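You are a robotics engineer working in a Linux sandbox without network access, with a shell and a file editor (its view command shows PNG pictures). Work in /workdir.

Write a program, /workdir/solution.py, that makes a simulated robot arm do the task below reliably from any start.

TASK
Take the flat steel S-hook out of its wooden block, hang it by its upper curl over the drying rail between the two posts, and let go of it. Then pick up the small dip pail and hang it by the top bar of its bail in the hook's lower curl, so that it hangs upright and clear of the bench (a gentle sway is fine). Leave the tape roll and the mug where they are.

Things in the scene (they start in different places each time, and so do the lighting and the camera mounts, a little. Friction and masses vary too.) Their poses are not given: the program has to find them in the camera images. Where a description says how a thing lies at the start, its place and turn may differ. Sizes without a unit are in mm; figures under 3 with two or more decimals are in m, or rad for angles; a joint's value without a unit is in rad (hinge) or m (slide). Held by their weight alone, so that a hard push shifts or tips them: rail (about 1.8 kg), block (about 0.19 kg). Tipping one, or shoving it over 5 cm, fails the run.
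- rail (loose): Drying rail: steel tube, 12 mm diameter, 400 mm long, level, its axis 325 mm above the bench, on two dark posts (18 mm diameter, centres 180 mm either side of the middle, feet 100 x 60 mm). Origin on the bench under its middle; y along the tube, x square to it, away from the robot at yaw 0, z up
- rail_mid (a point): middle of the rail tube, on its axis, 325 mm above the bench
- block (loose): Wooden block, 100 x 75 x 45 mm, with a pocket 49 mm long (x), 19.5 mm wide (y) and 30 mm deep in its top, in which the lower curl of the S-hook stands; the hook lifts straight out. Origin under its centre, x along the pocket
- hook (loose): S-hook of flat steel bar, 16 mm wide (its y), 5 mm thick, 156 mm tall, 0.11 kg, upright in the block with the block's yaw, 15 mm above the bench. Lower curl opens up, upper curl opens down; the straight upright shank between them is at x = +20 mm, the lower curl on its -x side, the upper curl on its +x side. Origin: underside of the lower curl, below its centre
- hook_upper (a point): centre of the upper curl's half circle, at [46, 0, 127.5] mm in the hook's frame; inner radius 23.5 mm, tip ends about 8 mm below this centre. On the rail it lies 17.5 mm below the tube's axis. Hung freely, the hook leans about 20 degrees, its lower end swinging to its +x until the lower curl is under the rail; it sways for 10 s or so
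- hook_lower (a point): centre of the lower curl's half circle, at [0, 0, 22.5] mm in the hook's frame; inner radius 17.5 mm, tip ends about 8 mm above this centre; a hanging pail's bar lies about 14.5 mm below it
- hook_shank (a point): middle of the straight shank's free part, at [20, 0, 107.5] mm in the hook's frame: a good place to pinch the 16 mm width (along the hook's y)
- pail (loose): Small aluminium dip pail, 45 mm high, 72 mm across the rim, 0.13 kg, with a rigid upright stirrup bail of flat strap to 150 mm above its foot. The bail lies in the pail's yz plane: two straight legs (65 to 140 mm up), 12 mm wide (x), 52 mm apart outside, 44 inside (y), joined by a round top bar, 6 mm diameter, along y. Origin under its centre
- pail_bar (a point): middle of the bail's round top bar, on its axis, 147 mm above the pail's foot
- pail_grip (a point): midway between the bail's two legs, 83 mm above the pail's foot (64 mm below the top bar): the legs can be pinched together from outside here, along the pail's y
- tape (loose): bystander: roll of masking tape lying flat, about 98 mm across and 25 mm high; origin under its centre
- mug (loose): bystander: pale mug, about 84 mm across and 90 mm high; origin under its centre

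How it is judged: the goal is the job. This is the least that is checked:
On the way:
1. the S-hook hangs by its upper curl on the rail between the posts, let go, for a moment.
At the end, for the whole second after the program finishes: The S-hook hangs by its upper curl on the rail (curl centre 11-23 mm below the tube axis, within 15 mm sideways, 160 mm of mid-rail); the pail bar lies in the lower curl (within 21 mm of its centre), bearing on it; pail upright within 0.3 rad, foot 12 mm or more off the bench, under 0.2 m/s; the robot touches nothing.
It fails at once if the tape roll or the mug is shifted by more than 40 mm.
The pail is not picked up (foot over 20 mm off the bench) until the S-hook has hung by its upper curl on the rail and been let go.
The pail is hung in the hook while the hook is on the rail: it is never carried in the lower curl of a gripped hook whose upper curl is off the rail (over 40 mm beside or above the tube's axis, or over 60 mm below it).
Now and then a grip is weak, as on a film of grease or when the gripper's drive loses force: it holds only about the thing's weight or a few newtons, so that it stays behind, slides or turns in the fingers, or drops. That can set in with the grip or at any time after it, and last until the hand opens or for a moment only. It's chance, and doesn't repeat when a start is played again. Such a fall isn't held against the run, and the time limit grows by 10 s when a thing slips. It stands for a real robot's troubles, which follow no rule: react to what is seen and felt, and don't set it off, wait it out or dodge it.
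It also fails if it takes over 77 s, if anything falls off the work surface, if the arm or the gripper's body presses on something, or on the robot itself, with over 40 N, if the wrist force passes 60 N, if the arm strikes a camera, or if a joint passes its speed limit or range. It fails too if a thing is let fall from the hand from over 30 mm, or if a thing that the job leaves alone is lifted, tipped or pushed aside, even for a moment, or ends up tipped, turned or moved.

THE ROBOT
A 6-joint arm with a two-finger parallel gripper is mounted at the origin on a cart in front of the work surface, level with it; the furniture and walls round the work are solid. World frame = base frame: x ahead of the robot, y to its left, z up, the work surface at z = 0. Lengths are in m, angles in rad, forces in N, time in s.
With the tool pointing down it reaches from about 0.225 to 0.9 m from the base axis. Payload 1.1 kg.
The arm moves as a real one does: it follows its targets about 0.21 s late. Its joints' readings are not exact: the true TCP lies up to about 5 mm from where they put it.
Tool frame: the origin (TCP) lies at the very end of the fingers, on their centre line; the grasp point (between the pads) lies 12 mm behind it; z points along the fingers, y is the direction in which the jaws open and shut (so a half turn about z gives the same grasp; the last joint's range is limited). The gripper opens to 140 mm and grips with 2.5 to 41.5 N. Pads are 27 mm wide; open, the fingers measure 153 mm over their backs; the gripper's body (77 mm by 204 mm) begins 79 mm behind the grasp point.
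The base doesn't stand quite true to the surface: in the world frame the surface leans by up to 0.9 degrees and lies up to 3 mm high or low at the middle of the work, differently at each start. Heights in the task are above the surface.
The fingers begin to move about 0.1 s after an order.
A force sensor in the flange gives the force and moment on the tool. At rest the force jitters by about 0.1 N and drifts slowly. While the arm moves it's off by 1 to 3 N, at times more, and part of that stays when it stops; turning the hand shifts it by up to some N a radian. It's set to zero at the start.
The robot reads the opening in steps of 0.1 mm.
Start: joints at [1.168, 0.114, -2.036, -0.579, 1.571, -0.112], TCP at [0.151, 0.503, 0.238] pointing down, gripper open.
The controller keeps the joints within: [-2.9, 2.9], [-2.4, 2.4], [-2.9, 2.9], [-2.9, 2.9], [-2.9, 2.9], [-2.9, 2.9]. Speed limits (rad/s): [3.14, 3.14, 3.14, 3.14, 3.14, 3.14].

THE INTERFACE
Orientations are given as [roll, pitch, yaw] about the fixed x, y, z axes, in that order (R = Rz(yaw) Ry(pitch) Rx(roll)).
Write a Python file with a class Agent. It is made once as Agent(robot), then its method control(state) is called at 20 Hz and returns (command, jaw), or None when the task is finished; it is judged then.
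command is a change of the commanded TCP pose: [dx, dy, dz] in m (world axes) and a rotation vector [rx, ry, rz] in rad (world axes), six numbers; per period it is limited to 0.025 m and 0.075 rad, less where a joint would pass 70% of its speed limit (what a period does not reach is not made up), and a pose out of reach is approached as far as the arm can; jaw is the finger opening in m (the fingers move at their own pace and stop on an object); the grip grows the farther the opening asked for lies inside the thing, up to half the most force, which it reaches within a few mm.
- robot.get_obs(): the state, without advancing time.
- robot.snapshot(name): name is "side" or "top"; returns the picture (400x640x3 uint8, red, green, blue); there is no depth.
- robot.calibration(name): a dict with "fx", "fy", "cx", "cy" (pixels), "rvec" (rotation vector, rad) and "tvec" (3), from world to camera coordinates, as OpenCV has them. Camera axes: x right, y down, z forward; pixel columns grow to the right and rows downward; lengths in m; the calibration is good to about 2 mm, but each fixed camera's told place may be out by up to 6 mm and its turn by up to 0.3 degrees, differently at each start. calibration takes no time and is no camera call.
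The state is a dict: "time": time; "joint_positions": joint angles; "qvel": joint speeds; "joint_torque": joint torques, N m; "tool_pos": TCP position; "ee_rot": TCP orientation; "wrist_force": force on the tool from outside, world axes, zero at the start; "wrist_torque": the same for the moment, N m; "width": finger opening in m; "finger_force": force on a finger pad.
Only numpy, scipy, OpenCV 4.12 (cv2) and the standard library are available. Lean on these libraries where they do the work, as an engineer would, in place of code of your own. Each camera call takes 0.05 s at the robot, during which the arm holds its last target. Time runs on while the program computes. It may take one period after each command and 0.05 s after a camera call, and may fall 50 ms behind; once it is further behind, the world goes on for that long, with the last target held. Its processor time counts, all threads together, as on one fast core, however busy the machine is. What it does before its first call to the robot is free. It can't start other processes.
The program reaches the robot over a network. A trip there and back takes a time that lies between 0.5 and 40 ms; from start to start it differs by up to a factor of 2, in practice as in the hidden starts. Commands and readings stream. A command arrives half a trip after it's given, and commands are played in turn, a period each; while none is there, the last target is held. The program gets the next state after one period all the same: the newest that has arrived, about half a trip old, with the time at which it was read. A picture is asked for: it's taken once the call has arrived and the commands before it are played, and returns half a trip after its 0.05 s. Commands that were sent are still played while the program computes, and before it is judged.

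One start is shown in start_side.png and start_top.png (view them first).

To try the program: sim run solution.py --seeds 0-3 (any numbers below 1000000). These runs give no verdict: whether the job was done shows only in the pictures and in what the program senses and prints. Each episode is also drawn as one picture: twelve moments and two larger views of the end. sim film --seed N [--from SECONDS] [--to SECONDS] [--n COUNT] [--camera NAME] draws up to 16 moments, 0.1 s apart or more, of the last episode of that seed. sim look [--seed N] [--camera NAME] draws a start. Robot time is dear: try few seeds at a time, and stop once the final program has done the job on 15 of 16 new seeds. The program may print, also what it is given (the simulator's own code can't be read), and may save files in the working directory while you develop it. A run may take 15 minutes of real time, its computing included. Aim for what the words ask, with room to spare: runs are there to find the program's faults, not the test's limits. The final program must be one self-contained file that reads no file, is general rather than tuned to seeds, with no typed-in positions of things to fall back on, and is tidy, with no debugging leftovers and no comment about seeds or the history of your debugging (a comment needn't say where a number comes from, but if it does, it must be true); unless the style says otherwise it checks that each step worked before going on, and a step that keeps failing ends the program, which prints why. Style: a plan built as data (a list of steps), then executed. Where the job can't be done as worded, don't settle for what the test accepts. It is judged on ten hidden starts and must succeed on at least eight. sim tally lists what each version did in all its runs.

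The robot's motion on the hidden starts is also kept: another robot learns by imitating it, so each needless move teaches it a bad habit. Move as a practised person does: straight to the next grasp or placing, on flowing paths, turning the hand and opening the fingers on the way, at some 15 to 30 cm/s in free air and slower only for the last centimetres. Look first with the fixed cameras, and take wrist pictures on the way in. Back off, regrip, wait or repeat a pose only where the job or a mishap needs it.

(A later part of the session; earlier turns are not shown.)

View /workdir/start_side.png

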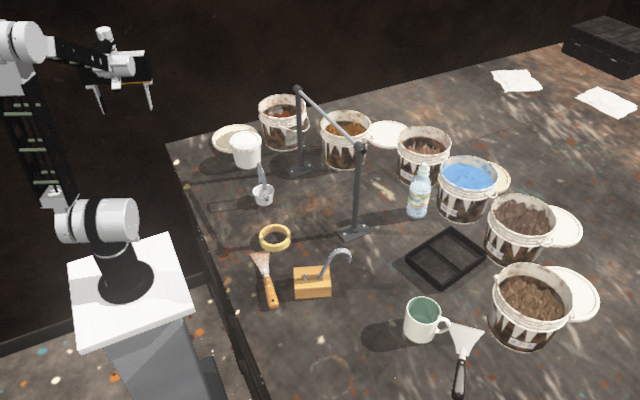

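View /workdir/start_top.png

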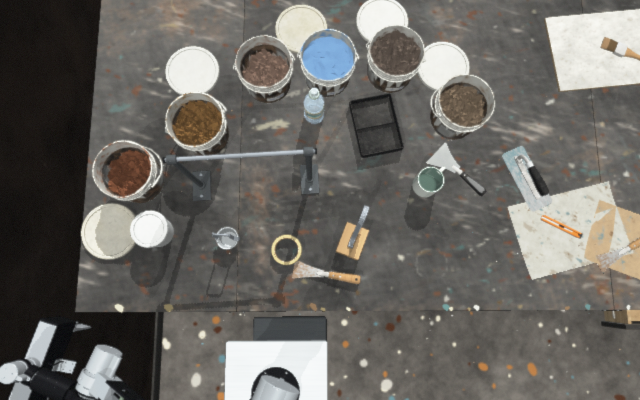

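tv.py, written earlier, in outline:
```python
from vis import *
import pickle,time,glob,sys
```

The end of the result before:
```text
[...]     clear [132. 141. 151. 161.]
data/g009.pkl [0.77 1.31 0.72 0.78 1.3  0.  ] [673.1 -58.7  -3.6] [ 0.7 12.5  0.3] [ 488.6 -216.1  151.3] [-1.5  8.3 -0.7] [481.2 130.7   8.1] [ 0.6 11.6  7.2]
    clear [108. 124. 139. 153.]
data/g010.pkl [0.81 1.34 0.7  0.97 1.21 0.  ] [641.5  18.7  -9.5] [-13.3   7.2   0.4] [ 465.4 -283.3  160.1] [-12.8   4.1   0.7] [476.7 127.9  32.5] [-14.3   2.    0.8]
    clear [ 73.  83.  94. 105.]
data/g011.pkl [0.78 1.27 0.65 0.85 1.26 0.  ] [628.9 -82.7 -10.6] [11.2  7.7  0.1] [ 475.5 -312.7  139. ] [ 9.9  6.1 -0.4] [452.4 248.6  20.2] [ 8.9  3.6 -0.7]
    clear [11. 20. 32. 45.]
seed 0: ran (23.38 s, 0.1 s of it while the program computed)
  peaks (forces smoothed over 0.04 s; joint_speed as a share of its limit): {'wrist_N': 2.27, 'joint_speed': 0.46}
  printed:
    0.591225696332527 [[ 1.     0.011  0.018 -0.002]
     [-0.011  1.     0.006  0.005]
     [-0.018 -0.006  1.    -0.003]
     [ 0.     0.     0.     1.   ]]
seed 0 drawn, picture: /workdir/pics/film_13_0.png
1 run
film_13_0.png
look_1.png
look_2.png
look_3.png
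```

View /workdir/pics/film_13_0.png

```bash
cd /workdir; cat > rv.py <<'E'
from tv import *
def load(f):
    log,pics=pickle.load(open(f,'rb'));out=[]
    for tag,t,tool,ims,cams,k in pics:
        V=[]
        for im,c in zip(ims,cams):
            C=Camera.__new__(Camera);C.__dict__=c;V.append(View(C,im))
        out.append((tag,t,tool,V,k))
    return log,out
if __name__=='__main__':
  log,P=load(sys.argv[1]);ims=[]
  for tag,t,tool,V,k in P:
    if not k: continue
    sh,T=(PAIL,k['pail']) if 'pail' in k else (HOOK,k['hook'])
    im=np.hstack([draw(v,sh[::4],T,3,54) for v in V]);cv2.putText(im,'%s %.1f'%(tag,t),(5,20),0,.7,(0,255,255),2);ims.append(im)
  while len(ims)%3: ims.append(ims[0]*0)
  cv2.imwrite('z.png',np.vstack([np.hstack(ims[i:i+3]) for i in range(0,len(ims),3)]))
  np.set_printoptions(suppress=True,linewidth=200)
  for st,T,j in log[1::4]:
    print('%.2f'%st['time'],np.round(st['tool_pos']*1e3),np.round((T[:3,3]-st['tool_pos'])*1e3,1),np.round(st['joint_positions'],2),np.round(st['wrist_force'],1),np.round(st['wrist_torque'],2),round(st['width']*1e3,1),round(st['finger_force'],1))
E
python3 rv.py data/r000.pkl
```

View /workdir/z.png

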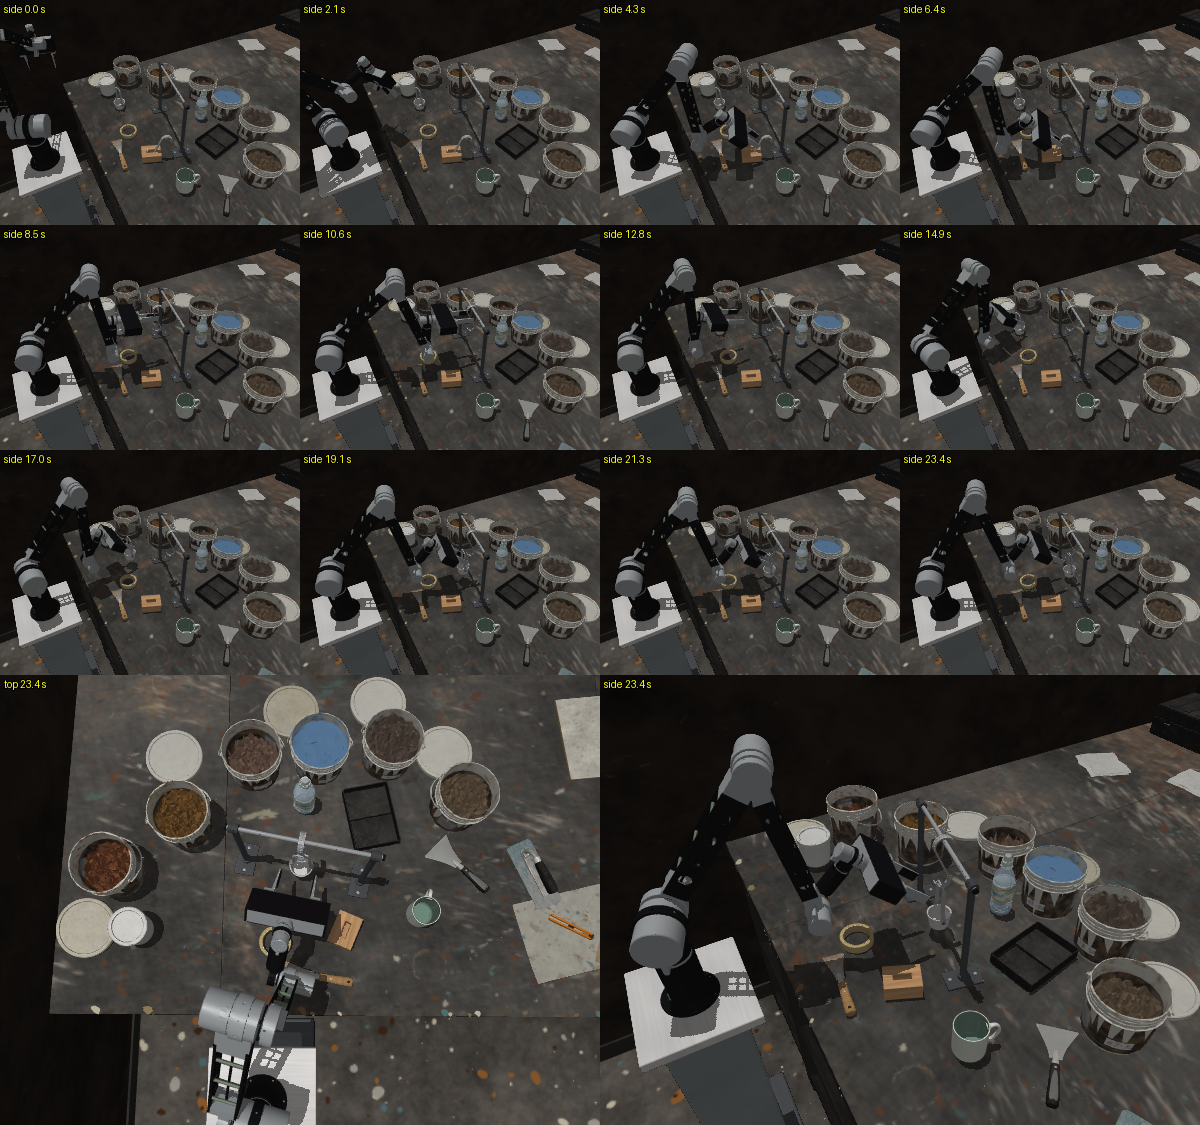

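```text
0.26 [150. 502. 238.] [ 0.2 -0.5 -0. ] [ 1.17  0.11 -2.04 -0.58  1.57 -0.11] [-0.   0.1  0. ] [-0.   -0.02  0.  ] 139.7 0.0
0.46 [151. 501. 238.] [  5.  -11.1  -1. ] [ 1.17  0.11 -2.04 -0.58  1.57 -0.11] [-0.6  0.  -0.1] [0.02 0.03 0.  ] 117.8 0.0
0.66 [157. 489. 238.] [ 11.  -24.7  -1.5] [ 1.15  0.09 -2.07 -0.6   1.56 -0.1 ] [-0.4  1.   0.2] [0.03 0.02 0.  ] 74.6 0.0
0.86 [169. 464. 237.] [ 16.4 -37.2  -2.2] [ 1.12  0.04 -2.14 -0.64  1.54 -0.08] [ 0.9 -0.9  0. ] [ 0.    0.01 -0.01] 60.2 0.0
1.06 [186. 427. 236.] [ 21.  -48.1  -2.9] [ 1.06 -0.03 -2.23 -0.69  1.52 -0.06] [0.9 0.9 0.4] [-0.    0.04 -0.01] 60.0 0.0
1.26 [209. 380. 234.] [ 24.6 -56.9  -3.4] [ 0.98 -0.11 -2.33 -0.75  1.49 -0.04] [ 1.6 -0.   0.8] [-0.02  0.02 -0.01] 60.0 0.0
1.46 [234. 325. 233.] [ 27.2 -63.7  -3.8] [ 0.86 -0.2  -2.44 -0.82  1.47 -0.04] [ 3.1 -1.1  0.4] [-0.06  0.02 -0.02] 60.0 0.0
1.66 [263. 264. 230.] [ 28.8 -68.5  -4. ] [ 0.7  -0.28 -2.54 -0.91  1.45 -0.07] [ 3.9 -1.2  2.1] [-0.06  0.05 -0.04] 60.0 0.0
1.86 [294. 199. 228.] [ 29.4 -71.3  -4. ] [ 0.51 -0.34 -2.64 -1.02  1.45 -0.13] [ 5.5 -3.3  1.9] [-0.1   0.06 -0.06] 60.0 0.0
2.06 [325. 132. 225.] [ 29.4 -72.2  -4.4] [ 0.27 -0.34 -2.71 -1.17  1.49 -0.21] [ 5.2 -3.5  2.8] [-0.12  0.09 -0.09] 60.0 0.0
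2.26 [356.  65. 223.] [ 28.7 -70.9  -4.5] [ 0.04 -0.26 -2.75 -1.36  1.54 -0.29] [ 6.1 -4.1  4.2] [-0.11  0.09 -0.1 ] 60.0 0.0
2.46 [385.  -0. 220.] [ 28.2 -67.3  -3.8] [-0.17 -0.14 -2.75 -1.55  1.6  -0.33] [ 5.6 -5.7  3.1] [-0.12  0.1  -0.16] 60.0 0.0
2.66 [413. -62. 218.] [ 26.3 -61.3  -3.6] [-0.33  0.01 -2.72 -1.7   1.65 -0.34] [ 6.  -7.   4.4] [-0.11  0.12 -0.17] 60.0 0.0
2.86 [ 438. -117.  216.] [ 23.1 -52.9  -3.4] [-0.45  0.13 -2.66 -1.81  1.68 -0.31] [ 5.7 -8.5  5.1] [-0.11  0.15 -0.2 ] 60.0 0.0
3.06 [ 459. -165.  214.] [ 19.  -42.4  -2.9] [-0.53  0.23 -2.59 -1.88  1.7  -0.27] [ 6.5 -8.9  5.9] [-0.1   0.12 -0.23] 60.0 0.0
3.26 [ 476. -203.  212.] [ 13.8 -29.9  -2.3] [-0.58  0.3  -2.53 -1.91  1.71 -0.23] [ 6.  -9.4  5.6] [-0.08  0.17 -0.25] 60.0 0.0
3.46 [ 489. -229.  211.] [  6.7 -15.3 -13.8] [-0.61  0.35 -2.48 -1.93  1.71 -0.19] [ 5.2 -9.7  6.4] [-0.1   0.14 -0.24] 60.0 0.0
3.66 [ 495. -241.  196.] [  1.7  -4.  -41.1] [-0.62  0.43 -2.46 -2.    1.71 -0.18] [  4.9 -10.9   6.1] [-0.12  0.1  -0.26] 60.0 0.0
3.86 [ 498. -245.  159.] [ 10.2  -5.4 -26.5] [-0.62  0.55 -2.45 -2.12  1.71 -0.17] [  5.1 -10.5   5.5] [-0.07  0.18 -0.28] 60.0 0.0
4.06 [ 509. -251.  135.] [ 16.9  -6.8 -24.5] [-0.62  0.65 -2.41 -2.17  1.71 -0.17] [  5.  -10.3   6.7] [-0.08  0.15 -0.27] 60.0 0.0
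4.26 [ 525. -258.  113.] [ 14.9  -5.8 -20.5] [-0.61  0.72 -2.36 -2.2   1.7  -0.16] [  5.7 -11.4   6.1] [-0.09  0.15 -0.28] 60.0 0.0
4.46 [ 537. -263.   96.] [ 5.4 -2.  -7.2] [-0.6   0.78 -2.31 -2.21  1.7  -0.15] [  5.9 -10.5   5.5] [-0.1   0.14 -0.27] 60.0 0.0
4.66 [ 542. -264.   91.] [ 0.8 -0.8 -2.2] [-0.6   0.8  -2.3  -2.21  1.7  -0.15] [  4.8 -10.7   5.8] [-0.11  0.16 -0.27] 60.0 0.0
4.86 [ 543. -264.   90.] [-0.1 -0.7 -1.5] [-0.6   0.8  -2.29 -2.21  1.7  -0.15] [  4.7 -10.6   5.7] [-0.09  0.16 -0.27] 60.0 0.0
5.17 [ 543. -264.   89.] [-0.3 -0.7 -0.9] [-0.6   0.8  -2.29 -2.22  1.7  -0.15] [  4.5 -10.7   5.8] [-0.09  0.16 -0.25] 56.4 0.0
5.38 [ 543. -264.   89.] [-0.3 -0.6 -0.9] [-0.6   0.8  -2.29 -2.22  1.7  -0.15] [  5.2 -10.5   6.1] [-0.11  0.08 -0.14] 16.8 5.3
5.58 [ 543. -264.   89.] [-0.4 -0.6 -0.9] [-0.6   0.8  -2.29 -2.22  1.7  -0.15] [  5.  -10.7   5.9] [-0.09  0.14 -0.27] 15.8 20.5
5.78 [ 543. -264.   89.] [-0.3 -0.6 -0.9] [-0.6   0.8  -2.29 -2.22  1.7  -0.15] [  5.  -10.8   6.4] [-0.1   0.16 -0.28] 15.8 20.5
5.97 [ 543. -264.   89.] [-0.3 -0.6 -0.9] [-0.6   0.8  -2.29 -2.22  1.7  -0.15] [  4.9 -10.7   6.2] [-0.1   0.15 -0.28] 15.8 20.5
6.17 [ 543. -264.   89.] [-0.4 -0.6 -0.9] [-0.6   0.8  -2.29 -2.22  1.7  -0.15] [  4.9 -10.7   6.1] [-0.1   0.14 -0.28] 15.8 20.5
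6.49 [ 543. -264.   89.] [-0.3 -0.6 12.1] [-0.6   0.8  -2.29 -2.21  1.7  -0.15] [  4.8 -10.7   5.3] [-0.08  0.23 -0.29] 15.8 20.6
6.69 [ 543. -264.  104.] [-0.4 -0.6 31.9] [-0.6   0.76 -2.3  -2.17  1.7  -0.15] [  6.6 -10.3   4. ] [-0.02  0.32 -0.24] 15.8 20.6
6.89 [ 541. -264.  137.] [-24.8  -1.3  43.6] [-0.6   0.65 -2.32 -2.09  1.7  -0.16] [  6.  -10.8   5.3] [-0.03  0.23 -0.24] 15.8 20.6
7.09 [ 518. -263.  181.] [-15.8  11.   33.4] [-0.63  0.51 -2.38 -2.01  1.72 -0.18] [  4.4 -10.3   5.4] [-0.07  0.3  -0.3 ] 15.8 20.6
7.29 [ 511. -249.  215.] [20.8 35.7 17.5] [-0.63  0.45 -2.43 -2.07  1.74 -0.17] [  3.1 -11.6   5. ] [-0.07  0.37 -0.35] 15.8 20.6
7.49 [ 535. -214.  234.] [33.7 49.1 20.1] [-0.56  0.53 -2.42 -2.31  1.75 -0.12] [ 3.1 -9.1  7.5] [ 0.06  0.44 -0.29] 15.8 20.6
7.69 [ 570. -169.  255.] [30.4 46.3 19. ] [-0.45  0.66 -2.36 -2.59  1.73 -0.06] [ 1.7 -8.6  7.7] [ 0.12  0.54 -0.31] 15.8 20.5
7.89 [ 600. -128.  273.] [15.5 24.8 10.5] [-0.35  0.77 -2.26 -2.78  1.69 -0.03] [ 2.1 -7.3  8.2] [ 0.17  0.57 -0.24] 15.8 20.5
8.09 [ 613. -107.  281.] [2.4 4.  2.2] [-0.3   0.82 -2.2  -2.86  1.67 -0.02] [ 0.5 -7.3  8.2] [ 0.19  0.59 -0.24] 15.8 20.5
8.29 [ 615. -103.  284.] [ 0.4  0.4 -0.8] [-0.3   0.83 -2.19 -2.88  1.66 -0.01] [ 0.1 -8.4  8.2] [ 0.18  0.58 -0.29] 15.8 20.5
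8.61 [ 616. -103.  284.] [ 1.  -0.5 -0.6] [-0.29  0.83 -2.19 -2.89  1.66 -0.01] [-0.1 -8.5  8.2] [ 0.17  0.58 -0.27] 15.8 20.5
8.81 [ 620. -103.  284.] [16.9 -4.   5.8] [-0.29  0.83 -2.18 -2.88  1.66 -0.01] [-0.3 -7.9  7.6] [ 0.18  0.63 -0.27] 15.8 20.5
9.01 [ 638. -107.  290.] [25.4 -5.8  7. ] [-0.29  0.82 -2.13 -2.82  1.66 -0.01] [-0.4 -8.2  8.6] [ 0.19  0.61 -0.29] 15.8 20.5
9.21 [ 662. -112.  297.] [17.2 -4.2 -9.3] [-0.28  0.82 -2.06 -2.75  1.65 -0.01] [-0.4 -8.8  8.1] [ 0.17  0.54 -0.26] 15.8 20.5
9.41 [ 678. -115.  288.] [  8.5  -2.5 -15.2] [-0.28  0.85 -2.01 -2.74  1.65 -0.01] [-0.4 -8.2  9.2] [ 0.18  0.61 -0.29] 15.8 20.5
9.61 [ 685. -116.  274.] [ 2.3 -1.2 -4.6] [-0.28  0.89 -1.98 -2.74  1.65 -0.01] [ 0.8 -8.5  8.8] [ 0.17  0.62 -0.29] 15.8 20.5
9.81 [ 687. -117.  271.] [ 0.2 -0.8 -1.2] [-0.28  0.9  -1.97 -2.74  1.65 -0.01] [ 0.2 -8.6  8.5] [ 0.18  0.6  -0.29] 15.8 20.5
10.01 [ 688. -117.  271.] [-0.2 -0.7 -1.2] [-0.28  0.9  -1.97 -2.74  1.65 -0.01] [ 0.  -8.6  8.7] [ 0.16  0.58 -0.29] 15.8 20.5
10.32 [ 688. -117.  271.] [-0.3 -0.7 -1.1] [-0.28  0.9  -1.97 -2.74  1.65 -0.01] [ 0.2 -8.3 10.2] [ 0.14  0.34 -0.29] 19.3 0.0
10.53 [ 688. -117.  271.] [-0.3 -0.7 -1.3] [-0.28  0.9  -1.97 -2.74  1.65 -0.01] [ 0.1 -8.3  9.8] [ 0.13  0.34 -0.28] 55.9 0.0
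10.72 [ 688. -117.  271.] [-0.3 -0.7 -1.3] [-0.28  0.9  -1.97 -2.74  1.65 -0.01] [ 0.  -8.4  9.8] [ 0.14  0.35 -0.28] 59.9 0.0
10.93 [ 688. -117.  271.] [-14.9   2.3   0.8] [-0.28  0.9  -1.97 -2.74  1.65 -0.01] [ 0.7 -8.5  9.5] [ 0.13  0.34 -0.28] 60.0 0.0
11.12 [ 669. -112.  272.] [-38.2   5.8   5.2] [-0.28  0.89 -2.03 -2.78  1.65 -0.01] [ 0.6 -8.5  9.3] [ 0.14  0.39 -0.27] 60.0 0.0
11.32 [ 635. -105.  277.] [-24.6   3.    3.1] [-0.29  0.86 -2.13 -2.86  1.66 -0.01] [-1.1 -8.6  8.8] [ 0.12  0.39 -0.29] 60.0 0.0
11.99 [ 612. -101.  282.] [-1.6 -0.5 -1.7] [-0.29  0.83 -2.2  -2.9   1.66 -0.01] [ 1.2 -8.   9.1] [ 0.14  0.39 -0.28] 60.0 0.0
12.19 [ 611. -101.  282.] [-7.2 11.  -6.7] [-0.29  0.83 -2.2  -2.9   1.66 -0.02] [ 1.1 -8.6  8.9] [ 0.12  0.38 -0.32] 71.9 0.0
12.39 [604. -88. 276.] [-17.7  29.6 -15.6] [-0.27  0.83 -2.24 -2.9   1.66 -0.02] [ 0.1 -8.3  8.5] [ 0.11  0.38 -0.32] 89.7 0.0
12.59 [589. -56. 263.] [-26.8  43.4 -23.1] [-0.22  0.82 -2.3  -2.9   1.64 -0.03] [ 0.9 -7.7  9.2] [ 0.08  0.36 -0.26] 90.0 0.0
12.79 [566. -12. 243.] [-32.1  51.7 -27.8] [-0.14  0.81 -2.39 -2.9   1.6  -0.03] [ 1.  -7.7  8.5] [ 0.03  0.38 -0.29] 90.0 0.0
12.99 [539.  39. 221.] [-33.8  53.5 -29.6] [-0.03  0.81 -2.47 -2.89  1.56 -0.02] [ 2.2 -9.   8.6] [-0.01  0.38 -0.27] 90.0 0.0
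13.19 [511.  91. 197.] [-31.7  49.  -28. ] [ 0.1   0.81 -2.53 -2.85  1.5   0.01] [ 3.3 -7.2  8.6] [-0.05  0.32 -0.26] 90.0 0.0
13.39 [486. 138. 175.] [-23.2  38.6 -24.4] [ 0.22  0.81 -2.57 -2.79  1.45  0.06] [ 4.1 -7.4  7.6] [-0.07  0.31 -0.24] 90.0 0.0
13.59 [470. 174. 155.] [ -1.5  23.5 -26.9] [ 0.31  0.82 -2.58 -2.73  1.43  0.11] [ 4.  -6.9  6.9] [-0.11  0.32 -0.23] 90.0 0.0
13.79 [474. 195. 134.] [ 15.3   7.8 -24.9] [ 0.34  0.85 -2.53 -2.68  1.42  0.12] [ 3.1 -7.4  7.9] [-0.1   0.3  -0.21] 90.0 0.0
13.99 [493. 202. 114.] [ 16.9   3.1 -21.4] [ 0.34  0.9  -2.47 -2.66  1.42  0.12] [ 3.4 -6.3  8.1] [-0.11  0.26 -0.21] 90.0 0.0
14.19 [511. 206.  98.] [  7.4   0.9 -12.3] [ 0.34  0.94 -2.41 -2.64  1.43  0.12] [ 4.2 -6.9  6.8] [-0.13  0.25 -0.24] 90.0 0.0
14.39 [519. 207.  90.] [-1.1 -0.1 -5.1] [ 0.33  0.96 -2.38 -2.63  1.43  0.12] [ 4.2 -7.   6.9] [-0.13  0.26 -0.23] 90.0 0.0
14.59 [521. 207.  89.] [-2.9 -0.3 -4.1] [ 0.33  0.96 -2.38 -2.63  1.43  0.12] [ 3.9 -6.9  6.8] [-0.14  0.27 -0.23] 90.0 0.0
14.91 [521. 207.  89.] [-3.3 -0.3 -3.6] [ 0.33  0.96 -2.37 -2.63  1.43  0.12] [ 3.9 -6.9  6.8] [-0.14  0.29 -0.22] 90.0 0.0
15.11 [521. 207.  89.] [-3.4 -0.2 -3.6] [ 0.33  0.96 -2.37 -2.63  1.43  0.12] [ 4.1 -7.3  7.6] [-0.2   0.18 -0.3 ] 57.6 0.2
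15.31 [521. 207.  89.] [-3.3 -0.4 -3.5] [ 0.33  0.96 -2.37 -2.63  1.43  0.12] [ 3.8 -6.9  7.1] [-0.11  0.26 -0.24] 51.8 20.7
15.51 [521. 207.  89.] [-3.3 -0.4 -3.5] [ 0.33  0.96 -2.37 -2.63  1.43  0.12] [ 3.8 -7.   7. ] [-0.09  0.27 -0.23] 51.8 20.7
15.71 [521. 207.  89.] [-3.3 -0.4 -3.5] [ 0.33  0.96 -2.37 -2.63  1.43  0.12] [ 3.9 -6.8  7.2] [-0.11  0.28 -0.24] 51.8 20.7
16.03 [521. 207.  89.] [-3.3 -0.4  3.8] [ 0.33  0.96 -2.37 -2.63  1.43  0.12] [ 3.8 -7.1  7.6] [-0.1   0.22 -0.22] 51.8 20.7
16.23 [521. 207.  98.] [-3.  -1.2 27.8] [ 0.33  0.93 -2.38 -2.6   1.43  0.12] [ 4.1 -6.7  4.5] [-0.16  0.52 -0.22] 51.8 20.7
16.43 [523. 204. 126.] [  1.4 -17.3   9.5] [ 0.32  0.84 -2.41 -2.54  1.44  0.11] [ 3.6 -7.3  6.1] [-0.12  0.43 -0.19] 51.8 20.7
16.63 [529. 185. 138.] [  7.9 -36.4  -0.5] [ 0.28  0.8  -2.42 -2.51  1.45  0.1 ] [ 4.1 -5.5  5.3] [-0.12  0.51 -0.18] 51.8 20.7
16.83 [541. 148. 139.] [ 12.6 -50.1  -0.5] [ 0.2   0.79 -2.42 -2.51  1.48  0.07] [ 4.4 -6.   5.8] [-0.12  0.48 -0.18] 51.8 20.7
17.03 [556.  99. 140.] [ 15.5 -57.3   0.2] [ 0.09  0.79 -2.42 -2.5   1.52  0.04] [ 3.9 -7.1  6.9] [-0.09  0.46 -0.2 ] 51.8 20.7
17.23 [575.  44. 142.] [ 15.4 -57.6   0.3] [-0.02  0.78 -2.39 -2.46  1.56  0.01] [ 4.9 -8.2  5.3] [-0.08  0.46 -0.25] 51.8 20.7
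17.43 [592. -10. 144.] [ 13.3 -50.6   0.1] [-0.12  0.77 -2.35 -2.42  1.59 -0.02] [ 4.  -8.5  4.2] [-0.08  0.46 -0.26] 51.8 20.7
17.63 [607. -57. 145.] [  9.  -36.3  -0.4] [-0.21  0.77 -2.31 -2.37  1.62 -0.04] [ 4.8 -7.5  4.5] [-0.05  0.45 -0.27] 51.8 20.7
17.83 [617. -89. 147.] [  2.2 -15.1  -1.7] [-0.26  0.77 -2.27 -2.34  1.63 -0.05] [ 4.8 -8.5  5.4] [-0.05  0.46 -0.28] 51.8 20.7
18.03 [ 622. -100.  148.] [-2.2 -3.2 -2.9] [-0.28  0.77 -2.25 -2.32  1.63 -0.05] [ 4.8 -8.8  6. ] [-0.04  0.43 -0.27] 51.8 20.7
18.23 [ 623. -102.  149.] [-3.1 -1.3 -3.2] [-0.28  0.77 -2.25 -2.32  1.63 -0.05] [ 4.3 -8.9  5.3] [-0.    0.45 -0.26] 51.8 20.7
18.55 [ 623. -103.  149.] [-0.7 -1.1 -3.2] [-0.28  0.77 -2.25 -2.32  1.63 -0.05] [ 4.5 -8.8  5.6] [-0.01  0.45 -0.28] 51.8 20.7
18.75 [ 627. -104.  149.] [11.5 -3.1 -2.2] [-0.28  0.77 -2.24 -2.31  1.63 -0.05] [ 3.7 -8.8  5.3] [-0.01  0.52 -0.26] 51.8 20.7
18.95 [ 643. -109.  151.] [18.6 -3.7 -2.2] [-0.28  0.77 -2.19 -2.27  1.63 -0.05] [ 4.3 -8.6  4.9] [-0.02  0.47 -0.3 ] 51.8 20.7
19.15 [ 665. -112.  153.] [16.3 -3.8 -4.8] [-0.27  0.78 -2.13 -2.21  1.63 -0.05] [ 4.1 -9.5  5.5] [-0.02  0.45 -0.28] 51.8 20.7
19.35 [ 683. -115.  150.] [  7.1  -2.4 -16.9] [-0.27  0.8  -2.08 -2.18  1.63 -0.05] [ 4.2 -9.4  4.8] [-0.03  0.43 -0.27] 51.8 20.7
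19.55 [ 692. -117.  136.] [  2.3  -1.5 -15.7] [-0.27  0.84 -2.05 -2.18  1.62 -0.05] [ 4.7 -8.7  5.3] [-0.    0.45 -0.26] 51.8 20.7
19.75 [ 696. -118.  125.] [-1.7 -0.7 -5.6] [-0.27  0.87 -2.03 -2.19  1.62 -0.05] [ 4.2 -8.9  5.5] [-0.04  0.46 -0.28] 51.8 20.7
19.95 [ 698. -118.  123.] [-3.1 -0.4 -4.1] [-0.27  0.88 -2.02 -2.2   1.62 -0.05] [ 4.2 -9.   5.9] [-0.02  0.45 -0.27] 51.8 20.7
20.15 [ 698. -118.  123.] [-3.3 -0.3 -3.9] [-0.27  0.88 -2.02 -2.2   1.62 -0.05] [ 4.5 -8.7  6. ] [-0.01  0.45 -0.25] 51.8 20.7
20.47 [ 698. -118.  123.] [-3.6 -0.3 -4.2] [-0.27  0.88 -2.02 -2.2   1.62 -0.05] [ 4.7 -8.9  7. ] [-0.05  0.21 -0.28] 63.8 0.0
20.67 [ 698. -119.  123.] [-3.7 -0.2 -4.2] [-0.27  0.88 -2.02 -2.2   1.62 -0.05] [ 4.9 -8.7  6.8] [-0.06  0.24 -0.28] 89.1 0.0
20.87 [ 698. -118.  123.] [-3.7 -0.2 -4.2] [-0.27  0.88 -2.02 -2.2   1.62 -0.05] [ 4.8 -8.7  6.8] [-0.06  0.23 -0.26] 90.0 0.0
21.07 [ 697. -118.  124.] [-19.7   2.9  10.3] [-0.27  0.88 -2.03 -2.2   1.62 -0.05] [ 5.4 -9.4  6.6] [-0.06  0.24 -0.29] 90.0 0.0
21.27 [ 679. -113.  139.] [-34.1   4.7  23.1] [-0.27  0.82 -2.09 -2.21  1.63 -0.05] [ 5.7 -8.8  6.6] [-0.07  0.25 -0.28] 90.0 0.0
21.47 [ 651. -108.  164.] [-23.8   2.5  12.5] [-0.27  0.74 -2.18 -2.22  1.63 -0.05] [ 4.3 -9.7  6.8] [-0.07  0.27 -0.29] 90.0 0.0
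21.67 [ 635. -105.  178.] [-7.8 -0.4 -1.5] [-0.28  0.69 -2.23 -2.22  1.63 -0.05] [ 4.6 -8.3  6.3] [-0.05  0.27 -0.27] 90.0 0.0
21.87 [ 631. -105.  179.] [-4.3 -0.4 -2.5] [-0.28  0.69 -2.24 -2.22  1.63 -0.05] [ 5.1 -8.7  7.3] [-0.06  0.22 -0.26] 90.0 0.0
```

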